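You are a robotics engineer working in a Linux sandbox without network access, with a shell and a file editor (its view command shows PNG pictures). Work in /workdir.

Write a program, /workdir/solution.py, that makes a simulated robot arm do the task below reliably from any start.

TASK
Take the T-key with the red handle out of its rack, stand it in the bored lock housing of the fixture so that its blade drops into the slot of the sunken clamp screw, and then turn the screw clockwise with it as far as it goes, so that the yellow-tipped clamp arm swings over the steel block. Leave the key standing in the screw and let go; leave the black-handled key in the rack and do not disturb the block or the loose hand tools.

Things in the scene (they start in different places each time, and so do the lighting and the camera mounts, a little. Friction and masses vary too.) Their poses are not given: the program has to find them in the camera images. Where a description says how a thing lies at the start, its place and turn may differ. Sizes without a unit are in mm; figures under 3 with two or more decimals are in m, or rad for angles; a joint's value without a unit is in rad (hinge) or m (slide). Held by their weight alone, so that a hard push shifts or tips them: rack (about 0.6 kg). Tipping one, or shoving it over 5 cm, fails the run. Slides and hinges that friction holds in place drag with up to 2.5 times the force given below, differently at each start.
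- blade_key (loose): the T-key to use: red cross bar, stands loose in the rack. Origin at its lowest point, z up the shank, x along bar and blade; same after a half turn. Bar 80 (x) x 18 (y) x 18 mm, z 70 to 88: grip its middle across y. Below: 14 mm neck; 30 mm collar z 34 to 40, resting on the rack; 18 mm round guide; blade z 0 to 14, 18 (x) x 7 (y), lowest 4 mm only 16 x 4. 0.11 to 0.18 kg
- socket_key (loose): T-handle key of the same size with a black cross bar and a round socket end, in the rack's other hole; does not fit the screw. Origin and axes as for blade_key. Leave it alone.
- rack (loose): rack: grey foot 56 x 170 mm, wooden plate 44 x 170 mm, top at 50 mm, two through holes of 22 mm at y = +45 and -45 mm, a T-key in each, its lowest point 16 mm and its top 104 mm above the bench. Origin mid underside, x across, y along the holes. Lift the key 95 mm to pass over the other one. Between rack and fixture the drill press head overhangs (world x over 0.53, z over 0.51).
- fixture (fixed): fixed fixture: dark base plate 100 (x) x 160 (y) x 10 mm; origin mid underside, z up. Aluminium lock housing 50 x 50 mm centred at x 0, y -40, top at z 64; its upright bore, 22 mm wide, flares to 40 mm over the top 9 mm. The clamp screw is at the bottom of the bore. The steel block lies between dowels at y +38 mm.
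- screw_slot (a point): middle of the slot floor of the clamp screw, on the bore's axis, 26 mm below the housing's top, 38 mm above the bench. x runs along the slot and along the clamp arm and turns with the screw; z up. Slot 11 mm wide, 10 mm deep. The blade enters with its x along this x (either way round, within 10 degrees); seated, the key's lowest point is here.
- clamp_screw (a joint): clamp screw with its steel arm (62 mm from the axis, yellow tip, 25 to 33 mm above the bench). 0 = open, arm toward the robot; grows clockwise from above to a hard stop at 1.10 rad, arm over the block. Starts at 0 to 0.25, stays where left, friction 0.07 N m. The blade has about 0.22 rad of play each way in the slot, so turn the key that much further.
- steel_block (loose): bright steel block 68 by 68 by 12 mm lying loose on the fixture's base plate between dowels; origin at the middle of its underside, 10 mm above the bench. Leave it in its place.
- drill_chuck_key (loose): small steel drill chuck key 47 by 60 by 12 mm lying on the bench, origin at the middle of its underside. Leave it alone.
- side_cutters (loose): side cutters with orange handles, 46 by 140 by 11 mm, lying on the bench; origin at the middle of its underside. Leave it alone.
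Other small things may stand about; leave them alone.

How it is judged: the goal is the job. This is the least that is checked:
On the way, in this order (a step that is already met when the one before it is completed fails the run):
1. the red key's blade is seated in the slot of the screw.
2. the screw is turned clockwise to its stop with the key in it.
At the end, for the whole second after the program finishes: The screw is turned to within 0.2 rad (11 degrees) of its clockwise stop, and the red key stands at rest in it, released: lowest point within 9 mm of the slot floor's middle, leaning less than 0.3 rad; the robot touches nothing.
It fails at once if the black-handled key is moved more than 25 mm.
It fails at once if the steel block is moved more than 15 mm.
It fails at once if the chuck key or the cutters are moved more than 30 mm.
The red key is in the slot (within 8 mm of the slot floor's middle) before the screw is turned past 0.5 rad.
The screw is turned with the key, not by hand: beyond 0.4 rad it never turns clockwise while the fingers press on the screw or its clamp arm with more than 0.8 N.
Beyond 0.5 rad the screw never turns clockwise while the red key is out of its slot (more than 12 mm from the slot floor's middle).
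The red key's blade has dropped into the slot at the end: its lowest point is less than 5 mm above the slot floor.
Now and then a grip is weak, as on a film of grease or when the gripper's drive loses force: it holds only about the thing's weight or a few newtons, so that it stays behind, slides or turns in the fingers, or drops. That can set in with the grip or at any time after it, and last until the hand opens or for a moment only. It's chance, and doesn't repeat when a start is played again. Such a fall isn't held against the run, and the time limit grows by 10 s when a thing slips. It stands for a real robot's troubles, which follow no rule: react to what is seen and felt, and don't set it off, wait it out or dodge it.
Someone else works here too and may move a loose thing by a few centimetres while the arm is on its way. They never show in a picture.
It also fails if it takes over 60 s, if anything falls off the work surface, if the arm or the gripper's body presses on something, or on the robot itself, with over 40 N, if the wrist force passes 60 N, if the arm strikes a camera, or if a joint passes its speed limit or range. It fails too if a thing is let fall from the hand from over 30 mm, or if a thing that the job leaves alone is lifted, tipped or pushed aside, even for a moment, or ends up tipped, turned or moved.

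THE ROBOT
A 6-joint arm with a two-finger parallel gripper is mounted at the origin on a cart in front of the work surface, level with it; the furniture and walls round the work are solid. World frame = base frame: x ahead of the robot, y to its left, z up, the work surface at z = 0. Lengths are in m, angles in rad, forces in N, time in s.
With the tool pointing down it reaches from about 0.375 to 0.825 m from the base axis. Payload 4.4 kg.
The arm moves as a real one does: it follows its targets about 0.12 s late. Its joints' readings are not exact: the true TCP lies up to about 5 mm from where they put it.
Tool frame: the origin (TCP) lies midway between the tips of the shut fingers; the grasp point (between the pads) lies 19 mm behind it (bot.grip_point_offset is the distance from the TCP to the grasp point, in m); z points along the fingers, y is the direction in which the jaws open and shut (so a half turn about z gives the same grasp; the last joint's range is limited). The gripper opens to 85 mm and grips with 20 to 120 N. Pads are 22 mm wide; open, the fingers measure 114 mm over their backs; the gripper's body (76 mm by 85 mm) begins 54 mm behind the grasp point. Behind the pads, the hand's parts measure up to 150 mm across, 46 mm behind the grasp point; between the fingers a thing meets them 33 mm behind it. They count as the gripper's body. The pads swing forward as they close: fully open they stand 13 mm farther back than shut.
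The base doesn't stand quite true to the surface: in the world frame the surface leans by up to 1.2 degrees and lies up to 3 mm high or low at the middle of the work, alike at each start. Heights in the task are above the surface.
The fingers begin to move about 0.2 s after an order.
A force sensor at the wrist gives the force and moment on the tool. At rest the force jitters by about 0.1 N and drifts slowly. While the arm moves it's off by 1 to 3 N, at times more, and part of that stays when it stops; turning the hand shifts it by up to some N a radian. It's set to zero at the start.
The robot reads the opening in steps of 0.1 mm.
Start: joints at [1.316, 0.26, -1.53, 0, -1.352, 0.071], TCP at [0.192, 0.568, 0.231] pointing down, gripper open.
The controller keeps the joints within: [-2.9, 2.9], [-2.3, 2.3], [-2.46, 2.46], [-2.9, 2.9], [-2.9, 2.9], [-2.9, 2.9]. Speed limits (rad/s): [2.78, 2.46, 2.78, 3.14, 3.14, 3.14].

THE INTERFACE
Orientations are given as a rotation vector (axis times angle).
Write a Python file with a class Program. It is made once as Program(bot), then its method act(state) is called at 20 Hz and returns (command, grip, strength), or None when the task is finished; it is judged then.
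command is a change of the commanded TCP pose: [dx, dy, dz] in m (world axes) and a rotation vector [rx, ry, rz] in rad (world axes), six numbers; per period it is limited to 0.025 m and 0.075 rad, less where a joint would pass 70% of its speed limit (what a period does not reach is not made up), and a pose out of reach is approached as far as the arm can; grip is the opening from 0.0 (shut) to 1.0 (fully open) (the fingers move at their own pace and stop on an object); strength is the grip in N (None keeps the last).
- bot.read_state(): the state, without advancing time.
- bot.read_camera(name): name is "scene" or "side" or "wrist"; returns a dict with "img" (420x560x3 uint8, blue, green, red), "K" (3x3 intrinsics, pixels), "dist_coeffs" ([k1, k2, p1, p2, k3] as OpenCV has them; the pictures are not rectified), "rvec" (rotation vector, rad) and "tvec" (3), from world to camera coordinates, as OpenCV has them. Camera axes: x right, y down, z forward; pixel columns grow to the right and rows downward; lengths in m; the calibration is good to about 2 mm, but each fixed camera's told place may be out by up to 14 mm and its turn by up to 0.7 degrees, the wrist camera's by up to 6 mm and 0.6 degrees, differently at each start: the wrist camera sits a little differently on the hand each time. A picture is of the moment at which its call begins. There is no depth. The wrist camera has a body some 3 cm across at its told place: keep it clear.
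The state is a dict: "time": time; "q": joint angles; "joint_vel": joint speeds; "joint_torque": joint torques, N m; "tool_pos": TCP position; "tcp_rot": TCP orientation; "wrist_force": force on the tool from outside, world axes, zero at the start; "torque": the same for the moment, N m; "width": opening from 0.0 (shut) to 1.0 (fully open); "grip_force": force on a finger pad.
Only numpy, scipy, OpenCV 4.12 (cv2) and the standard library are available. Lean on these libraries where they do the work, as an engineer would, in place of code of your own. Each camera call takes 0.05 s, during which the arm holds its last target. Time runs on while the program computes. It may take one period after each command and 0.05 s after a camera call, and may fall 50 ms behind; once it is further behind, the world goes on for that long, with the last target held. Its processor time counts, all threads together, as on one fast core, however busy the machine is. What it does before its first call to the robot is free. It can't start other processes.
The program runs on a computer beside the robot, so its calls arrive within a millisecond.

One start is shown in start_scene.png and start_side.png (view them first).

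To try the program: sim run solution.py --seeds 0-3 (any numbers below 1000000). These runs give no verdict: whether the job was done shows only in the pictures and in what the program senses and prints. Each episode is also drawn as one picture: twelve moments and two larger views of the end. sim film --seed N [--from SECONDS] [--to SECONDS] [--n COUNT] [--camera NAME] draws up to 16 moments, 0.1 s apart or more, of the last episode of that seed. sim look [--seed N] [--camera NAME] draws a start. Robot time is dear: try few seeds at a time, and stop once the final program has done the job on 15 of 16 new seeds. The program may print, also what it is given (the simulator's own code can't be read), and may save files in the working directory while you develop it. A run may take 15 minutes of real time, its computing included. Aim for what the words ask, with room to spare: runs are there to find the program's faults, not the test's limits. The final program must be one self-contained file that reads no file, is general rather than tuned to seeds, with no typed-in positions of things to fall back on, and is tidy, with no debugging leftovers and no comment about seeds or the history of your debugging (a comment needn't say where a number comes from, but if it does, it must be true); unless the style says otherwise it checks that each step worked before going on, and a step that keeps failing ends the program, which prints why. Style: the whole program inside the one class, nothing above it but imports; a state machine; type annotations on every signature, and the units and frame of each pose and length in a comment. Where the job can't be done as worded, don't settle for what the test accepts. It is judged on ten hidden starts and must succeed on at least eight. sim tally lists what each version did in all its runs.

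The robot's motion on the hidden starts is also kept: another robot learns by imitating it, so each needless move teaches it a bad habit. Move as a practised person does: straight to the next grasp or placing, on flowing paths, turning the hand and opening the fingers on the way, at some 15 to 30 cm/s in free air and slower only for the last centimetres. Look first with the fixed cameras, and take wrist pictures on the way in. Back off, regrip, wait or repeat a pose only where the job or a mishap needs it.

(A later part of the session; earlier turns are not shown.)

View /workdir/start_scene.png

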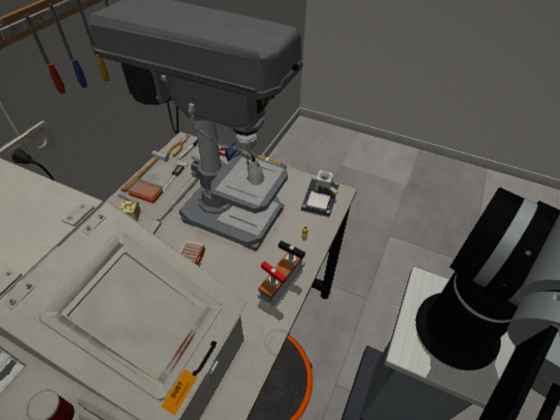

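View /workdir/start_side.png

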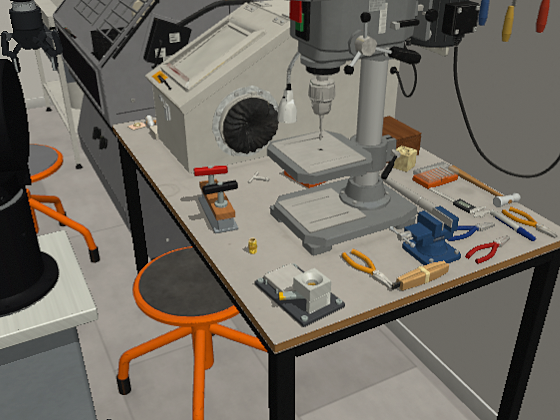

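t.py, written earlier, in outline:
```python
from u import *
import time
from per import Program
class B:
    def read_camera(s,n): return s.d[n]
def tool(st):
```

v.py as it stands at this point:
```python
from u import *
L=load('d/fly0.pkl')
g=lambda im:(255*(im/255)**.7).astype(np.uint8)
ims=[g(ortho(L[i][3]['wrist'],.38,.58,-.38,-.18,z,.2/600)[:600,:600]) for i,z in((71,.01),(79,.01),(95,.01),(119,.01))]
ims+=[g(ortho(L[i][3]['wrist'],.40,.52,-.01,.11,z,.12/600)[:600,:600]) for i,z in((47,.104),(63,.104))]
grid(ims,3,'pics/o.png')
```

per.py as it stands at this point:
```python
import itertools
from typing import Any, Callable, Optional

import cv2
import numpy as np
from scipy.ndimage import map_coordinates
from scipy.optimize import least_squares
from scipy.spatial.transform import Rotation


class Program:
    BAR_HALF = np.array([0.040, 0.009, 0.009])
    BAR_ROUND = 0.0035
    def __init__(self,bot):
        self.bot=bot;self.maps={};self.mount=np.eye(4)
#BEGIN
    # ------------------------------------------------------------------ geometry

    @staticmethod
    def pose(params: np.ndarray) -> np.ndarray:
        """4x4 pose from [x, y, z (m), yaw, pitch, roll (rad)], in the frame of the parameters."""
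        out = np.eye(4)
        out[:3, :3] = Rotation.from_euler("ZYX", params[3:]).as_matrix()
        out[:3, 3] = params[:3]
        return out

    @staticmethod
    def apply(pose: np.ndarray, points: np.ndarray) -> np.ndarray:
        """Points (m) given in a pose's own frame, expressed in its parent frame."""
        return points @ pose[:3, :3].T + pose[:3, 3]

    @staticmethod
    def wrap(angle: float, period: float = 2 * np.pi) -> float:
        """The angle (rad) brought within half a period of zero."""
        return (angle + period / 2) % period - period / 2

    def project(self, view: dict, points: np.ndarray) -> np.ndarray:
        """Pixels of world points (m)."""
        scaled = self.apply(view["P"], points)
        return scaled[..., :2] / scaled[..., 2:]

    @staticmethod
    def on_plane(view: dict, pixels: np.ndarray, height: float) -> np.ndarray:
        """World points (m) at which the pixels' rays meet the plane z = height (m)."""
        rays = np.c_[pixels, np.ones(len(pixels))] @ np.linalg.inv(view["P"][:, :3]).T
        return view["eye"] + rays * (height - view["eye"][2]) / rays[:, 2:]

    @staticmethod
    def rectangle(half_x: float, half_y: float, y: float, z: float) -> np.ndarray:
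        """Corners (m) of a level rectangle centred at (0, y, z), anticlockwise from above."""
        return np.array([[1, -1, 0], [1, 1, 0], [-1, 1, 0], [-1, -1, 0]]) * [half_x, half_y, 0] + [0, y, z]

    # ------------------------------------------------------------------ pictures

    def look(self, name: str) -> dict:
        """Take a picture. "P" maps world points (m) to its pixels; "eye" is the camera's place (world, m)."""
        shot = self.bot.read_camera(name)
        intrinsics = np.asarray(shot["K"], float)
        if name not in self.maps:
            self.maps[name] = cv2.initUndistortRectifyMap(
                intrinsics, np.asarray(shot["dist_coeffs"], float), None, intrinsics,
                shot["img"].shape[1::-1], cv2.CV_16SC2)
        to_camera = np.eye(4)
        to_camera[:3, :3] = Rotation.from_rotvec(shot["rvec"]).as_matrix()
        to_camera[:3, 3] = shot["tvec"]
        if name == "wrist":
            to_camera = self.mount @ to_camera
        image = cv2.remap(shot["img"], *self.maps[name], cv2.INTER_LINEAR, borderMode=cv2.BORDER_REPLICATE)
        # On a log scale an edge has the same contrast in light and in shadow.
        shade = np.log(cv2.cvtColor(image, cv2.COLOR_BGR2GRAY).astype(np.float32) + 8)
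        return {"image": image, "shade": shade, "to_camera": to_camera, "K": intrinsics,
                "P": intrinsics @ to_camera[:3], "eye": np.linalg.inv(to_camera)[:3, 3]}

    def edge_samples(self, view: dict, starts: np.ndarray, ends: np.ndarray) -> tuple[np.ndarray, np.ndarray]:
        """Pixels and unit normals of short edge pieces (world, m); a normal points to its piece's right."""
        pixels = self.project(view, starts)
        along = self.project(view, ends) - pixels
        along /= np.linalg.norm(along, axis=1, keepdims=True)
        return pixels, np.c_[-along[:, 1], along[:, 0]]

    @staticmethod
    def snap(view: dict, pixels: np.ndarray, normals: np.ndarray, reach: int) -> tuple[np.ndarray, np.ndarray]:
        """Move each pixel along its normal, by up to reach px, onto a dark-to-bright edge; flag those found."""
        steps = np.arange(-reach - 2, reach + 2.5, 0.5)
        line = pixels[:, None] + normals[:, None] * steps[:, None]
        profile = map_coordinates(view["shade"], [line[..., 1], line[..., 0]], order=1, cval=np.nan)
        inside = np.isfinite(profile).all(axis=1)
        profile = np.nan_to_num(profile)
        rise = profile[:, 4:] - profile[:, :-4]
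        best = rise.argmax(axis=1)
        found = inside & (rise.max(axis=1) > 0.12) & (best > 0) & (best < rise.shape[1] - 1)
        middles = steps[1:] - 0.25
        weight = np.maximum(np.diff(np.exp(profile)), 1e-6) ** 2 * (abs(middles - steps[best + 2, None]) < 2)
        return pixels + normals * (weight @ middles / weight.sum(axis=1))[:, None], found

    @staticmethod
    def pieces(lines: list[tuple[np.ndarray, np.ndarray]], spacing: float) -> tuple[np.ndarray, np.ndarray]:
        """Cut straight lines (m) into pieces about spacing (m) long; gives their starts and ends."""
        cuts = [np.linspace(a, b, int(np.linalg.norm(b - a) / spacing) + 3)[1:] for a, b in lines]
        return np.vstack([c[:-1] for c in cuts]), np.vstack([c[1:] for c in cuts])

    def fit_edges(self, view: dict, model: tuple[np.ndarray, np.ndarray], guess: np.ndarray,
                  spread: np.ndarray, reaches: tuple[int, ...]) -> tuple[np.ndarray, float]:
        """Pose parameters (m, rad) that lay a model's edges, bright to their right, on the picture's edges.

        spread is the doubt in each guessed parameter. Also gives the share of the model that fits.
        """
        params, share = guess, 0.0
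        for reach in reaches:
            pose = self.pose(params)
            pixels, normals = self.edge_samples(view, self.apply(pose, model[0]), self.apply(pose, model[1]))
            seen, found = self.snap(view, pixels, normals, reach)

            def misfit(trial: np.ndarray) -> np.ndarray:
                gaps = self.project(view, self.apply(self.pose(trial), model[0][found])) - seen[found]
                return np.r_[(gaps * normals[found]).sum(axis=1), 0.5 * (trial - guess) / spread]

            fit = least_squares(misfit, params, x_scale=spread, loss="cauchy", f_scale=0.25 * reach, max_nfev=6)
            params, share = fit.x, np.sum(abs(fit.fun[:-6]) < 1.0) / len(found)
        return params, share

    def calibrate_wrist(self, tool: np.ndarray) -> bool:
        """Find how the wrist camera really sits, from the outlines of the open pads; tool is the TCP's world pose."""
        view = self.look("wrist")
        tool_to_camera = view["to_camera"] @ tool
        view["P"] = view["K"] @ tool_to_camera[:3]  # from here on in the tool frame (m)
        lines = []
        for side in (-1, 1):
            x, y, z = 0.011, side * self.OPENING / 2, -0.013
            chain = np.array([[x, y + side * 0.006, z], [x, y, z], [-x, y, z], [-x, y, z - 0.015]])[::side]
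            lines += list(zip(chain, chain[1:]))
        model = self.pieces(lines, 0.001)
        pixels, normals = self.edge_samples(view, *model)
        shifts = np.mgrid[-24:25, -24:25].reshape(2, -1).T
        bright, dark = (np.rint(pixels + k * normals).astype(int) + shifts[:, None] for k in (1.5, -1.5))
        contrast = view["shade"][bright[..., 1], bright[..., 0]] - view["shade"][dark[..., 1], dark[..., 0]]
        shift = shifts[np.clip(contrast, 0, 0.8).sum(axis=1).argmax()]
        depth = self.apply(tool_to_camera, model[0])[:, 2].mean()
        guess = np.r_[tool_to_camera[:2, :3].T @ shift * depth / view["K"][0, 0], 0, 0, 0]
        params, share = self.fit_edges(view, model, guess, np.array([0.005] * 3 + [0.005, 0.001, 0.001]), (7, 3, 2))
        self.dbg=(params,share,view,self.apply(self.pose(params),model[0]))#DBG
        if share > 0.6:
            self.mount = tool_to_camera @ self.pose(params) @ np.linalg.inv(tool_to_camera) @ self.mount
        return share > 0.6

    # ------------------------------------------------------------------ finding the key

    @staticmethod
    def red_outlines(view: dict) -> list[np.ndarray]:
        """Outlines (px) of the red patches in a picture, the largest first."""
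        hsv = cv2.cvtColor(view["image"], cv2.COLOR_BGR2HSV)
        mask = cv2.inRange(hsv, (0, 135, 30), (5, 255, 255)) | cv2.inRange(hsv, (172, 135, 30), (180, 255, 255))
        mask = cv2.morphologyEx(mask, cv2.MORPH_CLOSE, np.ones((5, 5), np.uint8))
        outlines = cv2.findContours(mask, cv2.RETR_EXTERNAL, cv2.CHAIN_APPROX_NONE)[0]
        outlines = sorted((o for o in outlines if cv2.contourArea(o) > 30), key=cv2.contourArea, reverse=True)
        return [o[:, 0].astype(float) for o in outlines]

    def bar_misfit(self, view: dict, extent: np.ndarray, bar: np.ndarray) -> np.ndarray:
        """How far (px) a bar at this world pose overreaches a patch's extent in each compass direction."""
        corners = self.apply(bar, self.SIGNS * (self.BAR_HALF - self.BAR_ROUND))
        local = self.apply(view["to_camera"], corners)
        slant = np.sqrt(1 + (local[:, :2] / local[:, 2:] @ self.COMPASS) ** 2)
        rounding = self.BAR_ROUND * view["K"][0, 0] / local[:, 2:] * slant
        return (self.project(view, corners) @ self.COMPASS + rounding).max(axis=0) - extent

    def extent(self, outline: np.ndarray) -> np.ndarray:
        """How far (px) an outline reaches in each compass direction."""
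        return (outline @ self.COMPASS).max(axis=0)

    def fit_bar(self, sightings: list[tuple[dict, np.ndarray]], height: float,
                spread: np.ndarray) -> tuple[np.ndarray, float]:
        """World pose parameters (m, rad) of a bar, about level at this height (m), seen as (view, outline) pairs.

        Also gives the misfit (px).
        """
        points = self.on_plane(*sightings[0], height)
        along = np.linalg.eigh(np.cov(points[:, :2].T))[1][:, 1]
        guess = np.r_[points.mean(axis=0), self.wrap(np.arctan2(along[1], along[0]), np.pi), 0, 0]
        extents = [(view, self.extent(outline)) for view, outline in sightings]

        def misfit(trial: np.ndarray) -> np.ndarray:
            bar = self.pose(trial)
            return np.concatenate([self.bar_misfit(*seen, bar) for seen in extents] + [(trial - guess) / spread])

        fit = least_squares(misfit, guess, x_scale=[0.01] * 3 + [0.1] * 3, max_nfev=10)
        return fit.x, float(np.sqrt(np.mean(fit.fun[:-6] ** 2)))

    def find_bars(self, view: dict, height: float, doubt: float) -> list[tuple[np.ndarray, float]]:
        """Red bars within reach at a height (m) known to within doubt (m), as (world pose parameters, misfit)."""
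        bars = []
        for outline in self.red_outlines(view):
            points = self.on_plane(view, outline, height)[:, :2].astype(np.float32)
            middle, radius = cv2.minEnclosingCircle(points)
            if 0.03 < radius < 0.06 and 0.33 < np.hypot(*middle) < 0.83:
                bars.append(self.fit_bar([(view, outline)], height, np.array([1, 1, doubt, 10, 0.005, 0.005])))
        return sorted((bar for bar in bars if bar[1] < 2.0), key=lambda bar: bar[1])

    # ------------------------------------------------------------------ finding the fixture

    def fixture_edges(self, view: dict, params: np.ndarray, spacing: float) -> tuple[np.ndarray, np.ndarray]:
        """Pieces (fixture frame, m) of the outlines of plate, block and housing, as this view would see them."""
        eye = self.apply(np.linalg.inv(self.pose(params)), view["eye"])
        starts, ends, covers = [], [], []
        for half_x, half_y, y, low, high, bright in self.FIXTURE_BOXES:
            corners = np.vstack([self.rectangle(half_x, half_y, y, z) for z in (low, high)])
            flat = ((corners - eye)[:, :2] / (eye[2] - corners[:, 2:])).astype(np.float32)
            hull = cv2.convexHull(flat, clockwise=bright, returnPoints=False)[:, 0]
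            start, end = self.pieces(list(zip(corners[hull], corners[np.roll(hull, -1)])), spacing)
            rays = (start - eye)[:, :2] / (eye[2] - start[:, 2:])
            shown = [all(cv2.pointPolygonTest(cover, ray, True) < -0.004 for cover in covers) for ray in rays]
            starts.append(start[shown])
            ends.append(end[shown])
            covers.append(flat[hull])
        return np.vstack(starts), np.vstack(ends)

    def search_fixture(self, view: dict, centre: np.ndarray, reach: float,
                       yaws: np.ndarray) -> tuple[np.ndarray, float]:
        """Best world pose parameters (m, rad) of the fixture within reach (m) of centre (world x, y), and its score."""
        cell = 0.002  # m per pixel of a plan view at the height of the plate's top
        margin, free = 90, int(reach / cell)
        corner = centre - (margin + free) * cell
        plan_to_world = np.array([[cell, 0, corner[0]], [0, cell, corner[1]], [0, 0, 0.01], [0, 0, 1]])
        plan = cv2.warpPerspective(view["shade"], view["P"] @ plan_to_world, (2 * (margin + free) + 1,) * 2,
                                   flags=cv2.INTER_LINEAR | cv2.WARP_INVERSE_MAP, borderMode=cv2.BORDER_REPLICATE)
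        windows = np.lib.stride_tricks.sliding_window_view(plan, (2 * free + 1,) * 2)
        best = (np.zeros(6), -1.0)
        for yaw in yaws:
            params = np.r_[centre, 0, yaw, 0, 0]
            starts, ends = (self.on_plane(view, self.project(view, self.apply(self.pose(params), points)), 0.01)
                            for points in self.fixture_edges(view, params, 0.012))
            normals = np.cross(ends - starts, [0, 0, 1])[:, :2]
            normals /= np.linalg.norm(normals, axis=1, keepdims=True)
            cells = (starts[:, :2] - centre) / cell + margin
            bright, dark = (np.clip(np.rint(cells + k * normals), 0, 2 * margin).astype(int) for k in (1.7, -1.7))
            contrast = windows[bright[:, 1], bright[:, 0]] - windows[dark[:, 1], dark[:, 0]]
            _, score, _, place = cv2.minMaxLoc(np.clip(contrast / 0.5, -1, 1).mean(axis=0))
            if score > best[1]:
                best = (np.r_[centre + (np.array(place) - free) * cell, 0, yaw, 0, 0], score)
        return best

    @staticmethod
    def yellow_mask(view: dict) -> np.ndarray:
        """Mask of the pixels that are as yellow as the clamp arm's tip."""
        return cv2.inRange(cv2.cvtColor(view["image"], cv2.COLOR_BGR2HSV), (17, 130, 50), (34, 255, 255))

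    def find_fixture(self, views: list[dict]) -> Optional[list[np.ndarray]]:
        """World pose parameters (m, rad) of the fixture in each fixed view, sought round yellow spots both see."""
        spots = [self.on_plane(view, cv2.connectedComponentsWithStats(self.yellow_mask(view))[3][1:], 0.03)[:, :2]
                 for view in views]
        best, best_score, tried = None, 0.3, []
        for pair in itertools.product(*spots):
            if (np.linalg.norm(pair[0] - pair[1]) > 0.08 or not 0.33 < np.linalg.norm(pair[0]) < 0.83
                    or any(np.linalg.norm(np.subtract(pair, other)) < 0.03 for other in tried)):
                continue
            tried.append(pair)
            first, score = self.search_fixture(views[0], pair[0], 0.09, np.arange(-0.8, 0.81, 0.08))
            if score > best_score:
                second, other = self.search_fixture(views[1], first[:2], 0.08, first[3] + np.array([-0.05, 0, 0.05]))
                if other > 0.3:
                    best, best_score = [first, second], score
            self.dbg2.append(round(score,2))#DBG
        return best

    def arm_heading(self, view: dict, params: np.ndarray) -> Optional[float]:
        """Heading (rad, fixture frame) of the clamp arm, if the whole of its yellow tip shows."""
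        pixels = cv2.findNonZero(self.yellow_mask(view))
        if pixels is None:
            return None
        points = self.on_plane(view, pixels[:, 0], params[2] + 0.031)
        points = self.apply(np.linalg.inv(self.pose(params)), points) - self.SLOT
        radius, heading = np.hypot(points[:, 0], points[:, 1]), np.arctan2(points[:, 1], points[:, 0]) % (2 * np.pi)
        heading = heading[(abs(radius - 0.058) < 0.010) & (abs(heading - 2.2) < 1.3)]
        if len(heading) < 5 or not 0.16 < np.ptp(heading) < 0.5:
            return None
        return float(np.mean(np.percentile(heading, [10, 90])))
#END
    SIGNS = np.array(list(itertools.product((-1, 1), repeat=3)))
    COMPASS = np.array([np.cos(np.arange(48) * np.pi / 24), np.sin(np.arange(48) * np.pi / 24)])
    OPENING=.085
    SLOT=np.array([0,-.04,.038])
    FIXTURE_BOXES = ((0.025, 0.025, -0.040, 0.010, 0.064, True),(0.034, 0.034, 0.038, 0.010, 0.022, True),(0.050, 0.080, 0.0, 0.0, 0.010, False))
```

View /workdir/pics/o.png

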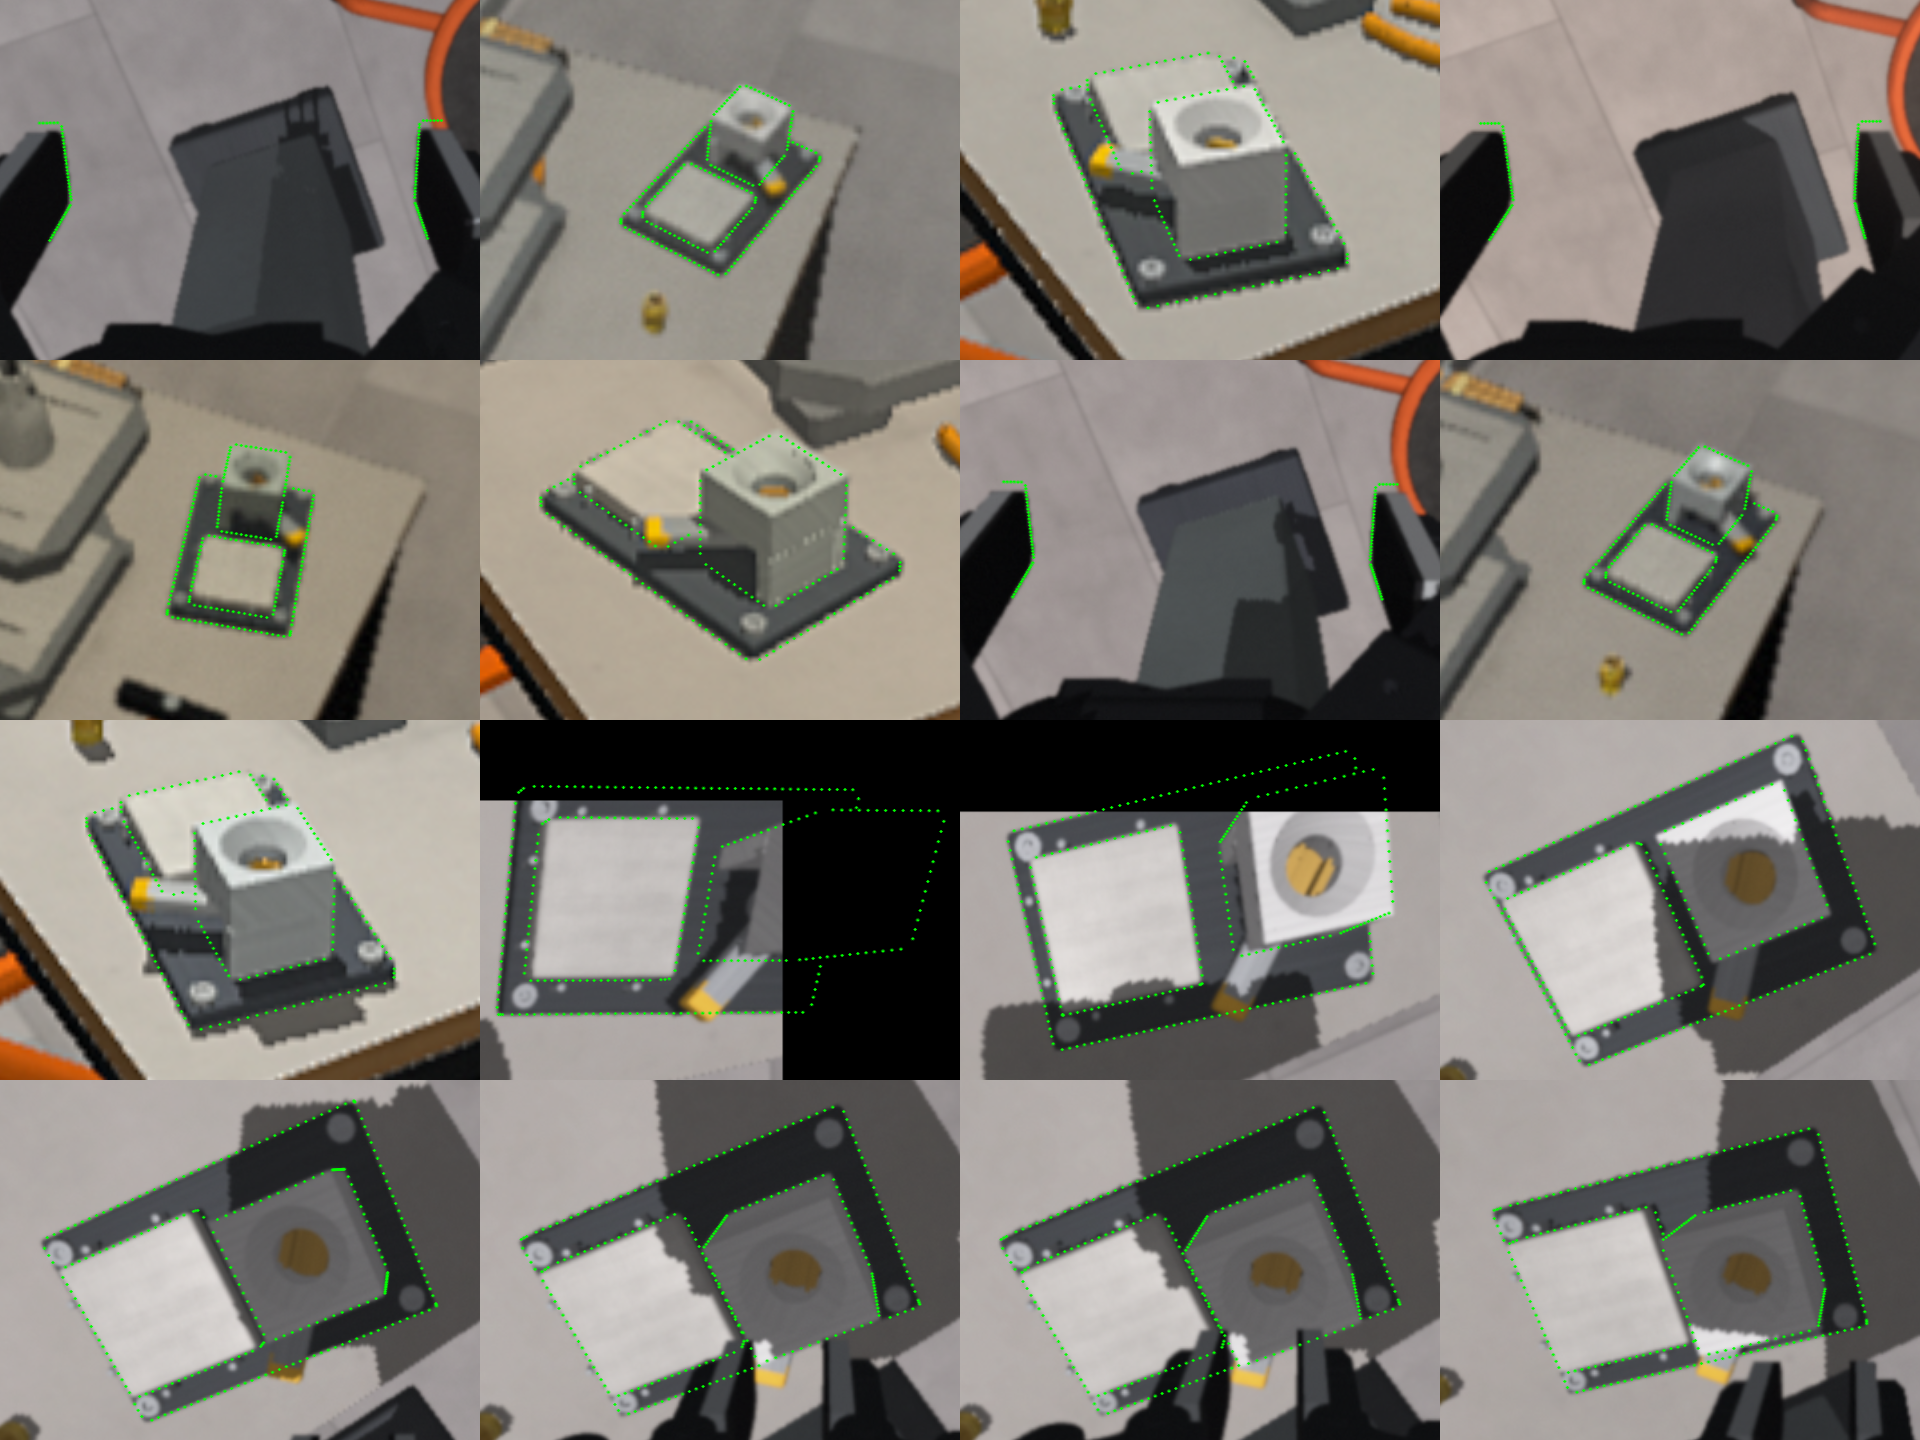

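```bash
cd /workdir; sed -i 's/x, y, z = 0.011, side \* self.OPENING \/ 2, -0.013/x, y, z = self.PADX, side * self.OPENING \/ 2, -0.013/; s/\[-x, y, z\], \[-x, y, z - 0.015\]/[-self.PADB, y, z], [-self.PADB, y, z - 0.015]/' per.py
cat > t2.py <<'E'
from t import *
for a,b_ in((.0105,.0105),(.010,.011),(.0095,.011),(.009,.011),(.010,.010),(.0085,.011)):
  Program.PADX=a;Program.PADB=b_;cal=[]
  for d in D:
    b=B();b.d=d;p=Program(b);p.calibrate_wrist(tool(d['st']));cal.append(np.r_[p.dbg[0][:4]*1e3,p.dbg[1]])
  cal=np.array(cal);print(a,b_,cal.mean(0),cal.std(0),cal[:,4].min(),np.linalg.norm(cal[:,:3],axis=1).max(),cal[0])
Program.PADX=.0095
L=load('d/fly0.pkl');b=B();b.d=D[0];p=Program(b);p.calibrate_wrist(tool(D[0]['st']))
ims=[]
for i in(35,47,55):
    b.d=L[i][3];v=p.look('wrist');o=p.red_outlines(v)[0];c=o.mean(0).astype(int)
    im=cv2.resize(v['image'][c[1]-65:c[1]+65,c[0]-40:c[0]+40],None,fx=7,fy=7,interpolation=cv2.INTER_NEAREST)
    for q in o: cv2.circle(im,tuple(int(t) for t in (q-c+[40.5,65.5])*7),1,(0,255,0))
    ims.append(im)
    print(v['image'][c[1]+20,c[0]-25:c[0]+20].T)
grid(ims,3,'pics/o.png')
E
OMP_NUM_THREADS=1 python3 t2.py
```

View /workdir/pics/o.png

```text
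0.0105 0.0105 [-1.3517  0.5642 -2.1649  2.1569  0.7854] [2.6336 2.2513 2.5896 4.6281 0.1171] 0.45348837209302323 8.074451979754961 [-3.0744  3.0133 -4.0284 -4.4543  0.8256]
0.01 0.011 [-1.2814  0.4367 -1.4949  2.327   0.7688] [2.5157 2.8106 2.7334 4.4864 0.1331] 0.4523809523809524 10.955730903354535 [-2.5965  3.0181 -4.0445 -3.9516  0.8214]
0.0095 0.011 [-0.9468  0.6814 -2.2047  3.3321  0.8309] [2.2215 2.4079 2.1074 4.7623 0.1669] 0.4642857142857143 7.006436276406912 [-2.6443  3.006  -4.0919 -4.8154  0.9405]
0.009 0.011 [-0.1926  0.9609 -3.1098  1.2522  0.9573] [2.3458 2.1029 2.4568 5.4578 0.0614] 0.6707317073170732 7.185487016684268 [-2.4895  2.9693 -3.9193 -7.1202  0.9756]
0.01 0.01 [-1.2787  0.8962 -2.9586  1.0577  0.9524] [2.4047 2.1068 2.3688 5.3564 0.0996] 0.47619047619047616 7.336824179416546 [-3.4907  2.978  -3.9213 -7.1019  0.9762]
0.0085 0.011 [ 0.0468  0.9479 -2.9188  0.0449  0.9715] [2.3518 2.1101 2.4795 5.3699 0.0175] 0.9024390243902439 7.091875106086408 [-2.2529  2.9474 -3.7024 -7.821   0.9512]
[[ 53  38  24  16  14  14  14  15  15  15  16  16  17  17  18  18  17  17  17  17  16  16  15  16  16  16  17  16  15  18  23  27  29  29  29  28
   29  29  28  29  29  29  30  35  48]
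 [ 55  41  26  17  15  14  15  16  16  16  17  17  17  17  18  18  18  18  18  19  18  18  16  16  17  17  17  16  17  22  33  42  44  44  44  44
   44  44  44  45  44  44  45  53  70]
 [ 65  67  70  72  73  74  76  79  81  83  84  85  86  87  88  88  87  86  86  87  86  86  86  85  86  85  85  84  82  78  72  69  68  68  68  68
   69  69  68  69  69  69  71  83 108]]
[[73 70 53 31 17 15 17 17 17 16 16 16 17 16 18 18 18 17 19 17 17 18 18 17 17 15 18 16 16 15 17 16 22 41 64 73 73 74 73 75 73 73 74 73 73]
 [74 71 55 33 17 16 17 17 17 18 18 17 17 17 19 18 18 18 19 18 18 18 19 17 18 17 19 17 16 15 17 16 23 42 64 74 74 75 75 76 75 74 76 75 75]
 [78 78 77 77 77 79 83 85 87 87 88 87 89 88 90 90 89 89 90 89 88 89 90 89 89 88 91 89 87 86 86 84 82 78 77 79 77 79 78 79 78 77 79 78 78]]
[[170 171 170 170 168 154 120  69  31  18  18  18  17  18  18  17  17  18  17  16  17  16  17  16  18  18  18  16  16  16  15  15  17  18  39  92
  144 166 169 170 170 170 170 168 156]
 [173 174 173 173 172 158 124  71  32  19  18  19  18  18  18  18  17  18  18  16  18  18  17  18  18  19  19  17  18  17  17  16  17  19  39  94
  147 168 172 173 173 173 173 171 159]
 [179 180 179 179 178 168 145 113  93  89  89  92  91  92  91  91  90  91  91  90  90  91  90  91  91  91  91  89  89  88  87  85  84  82  90 122
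  160 176 178 179 179 180 179 177 164]]
```

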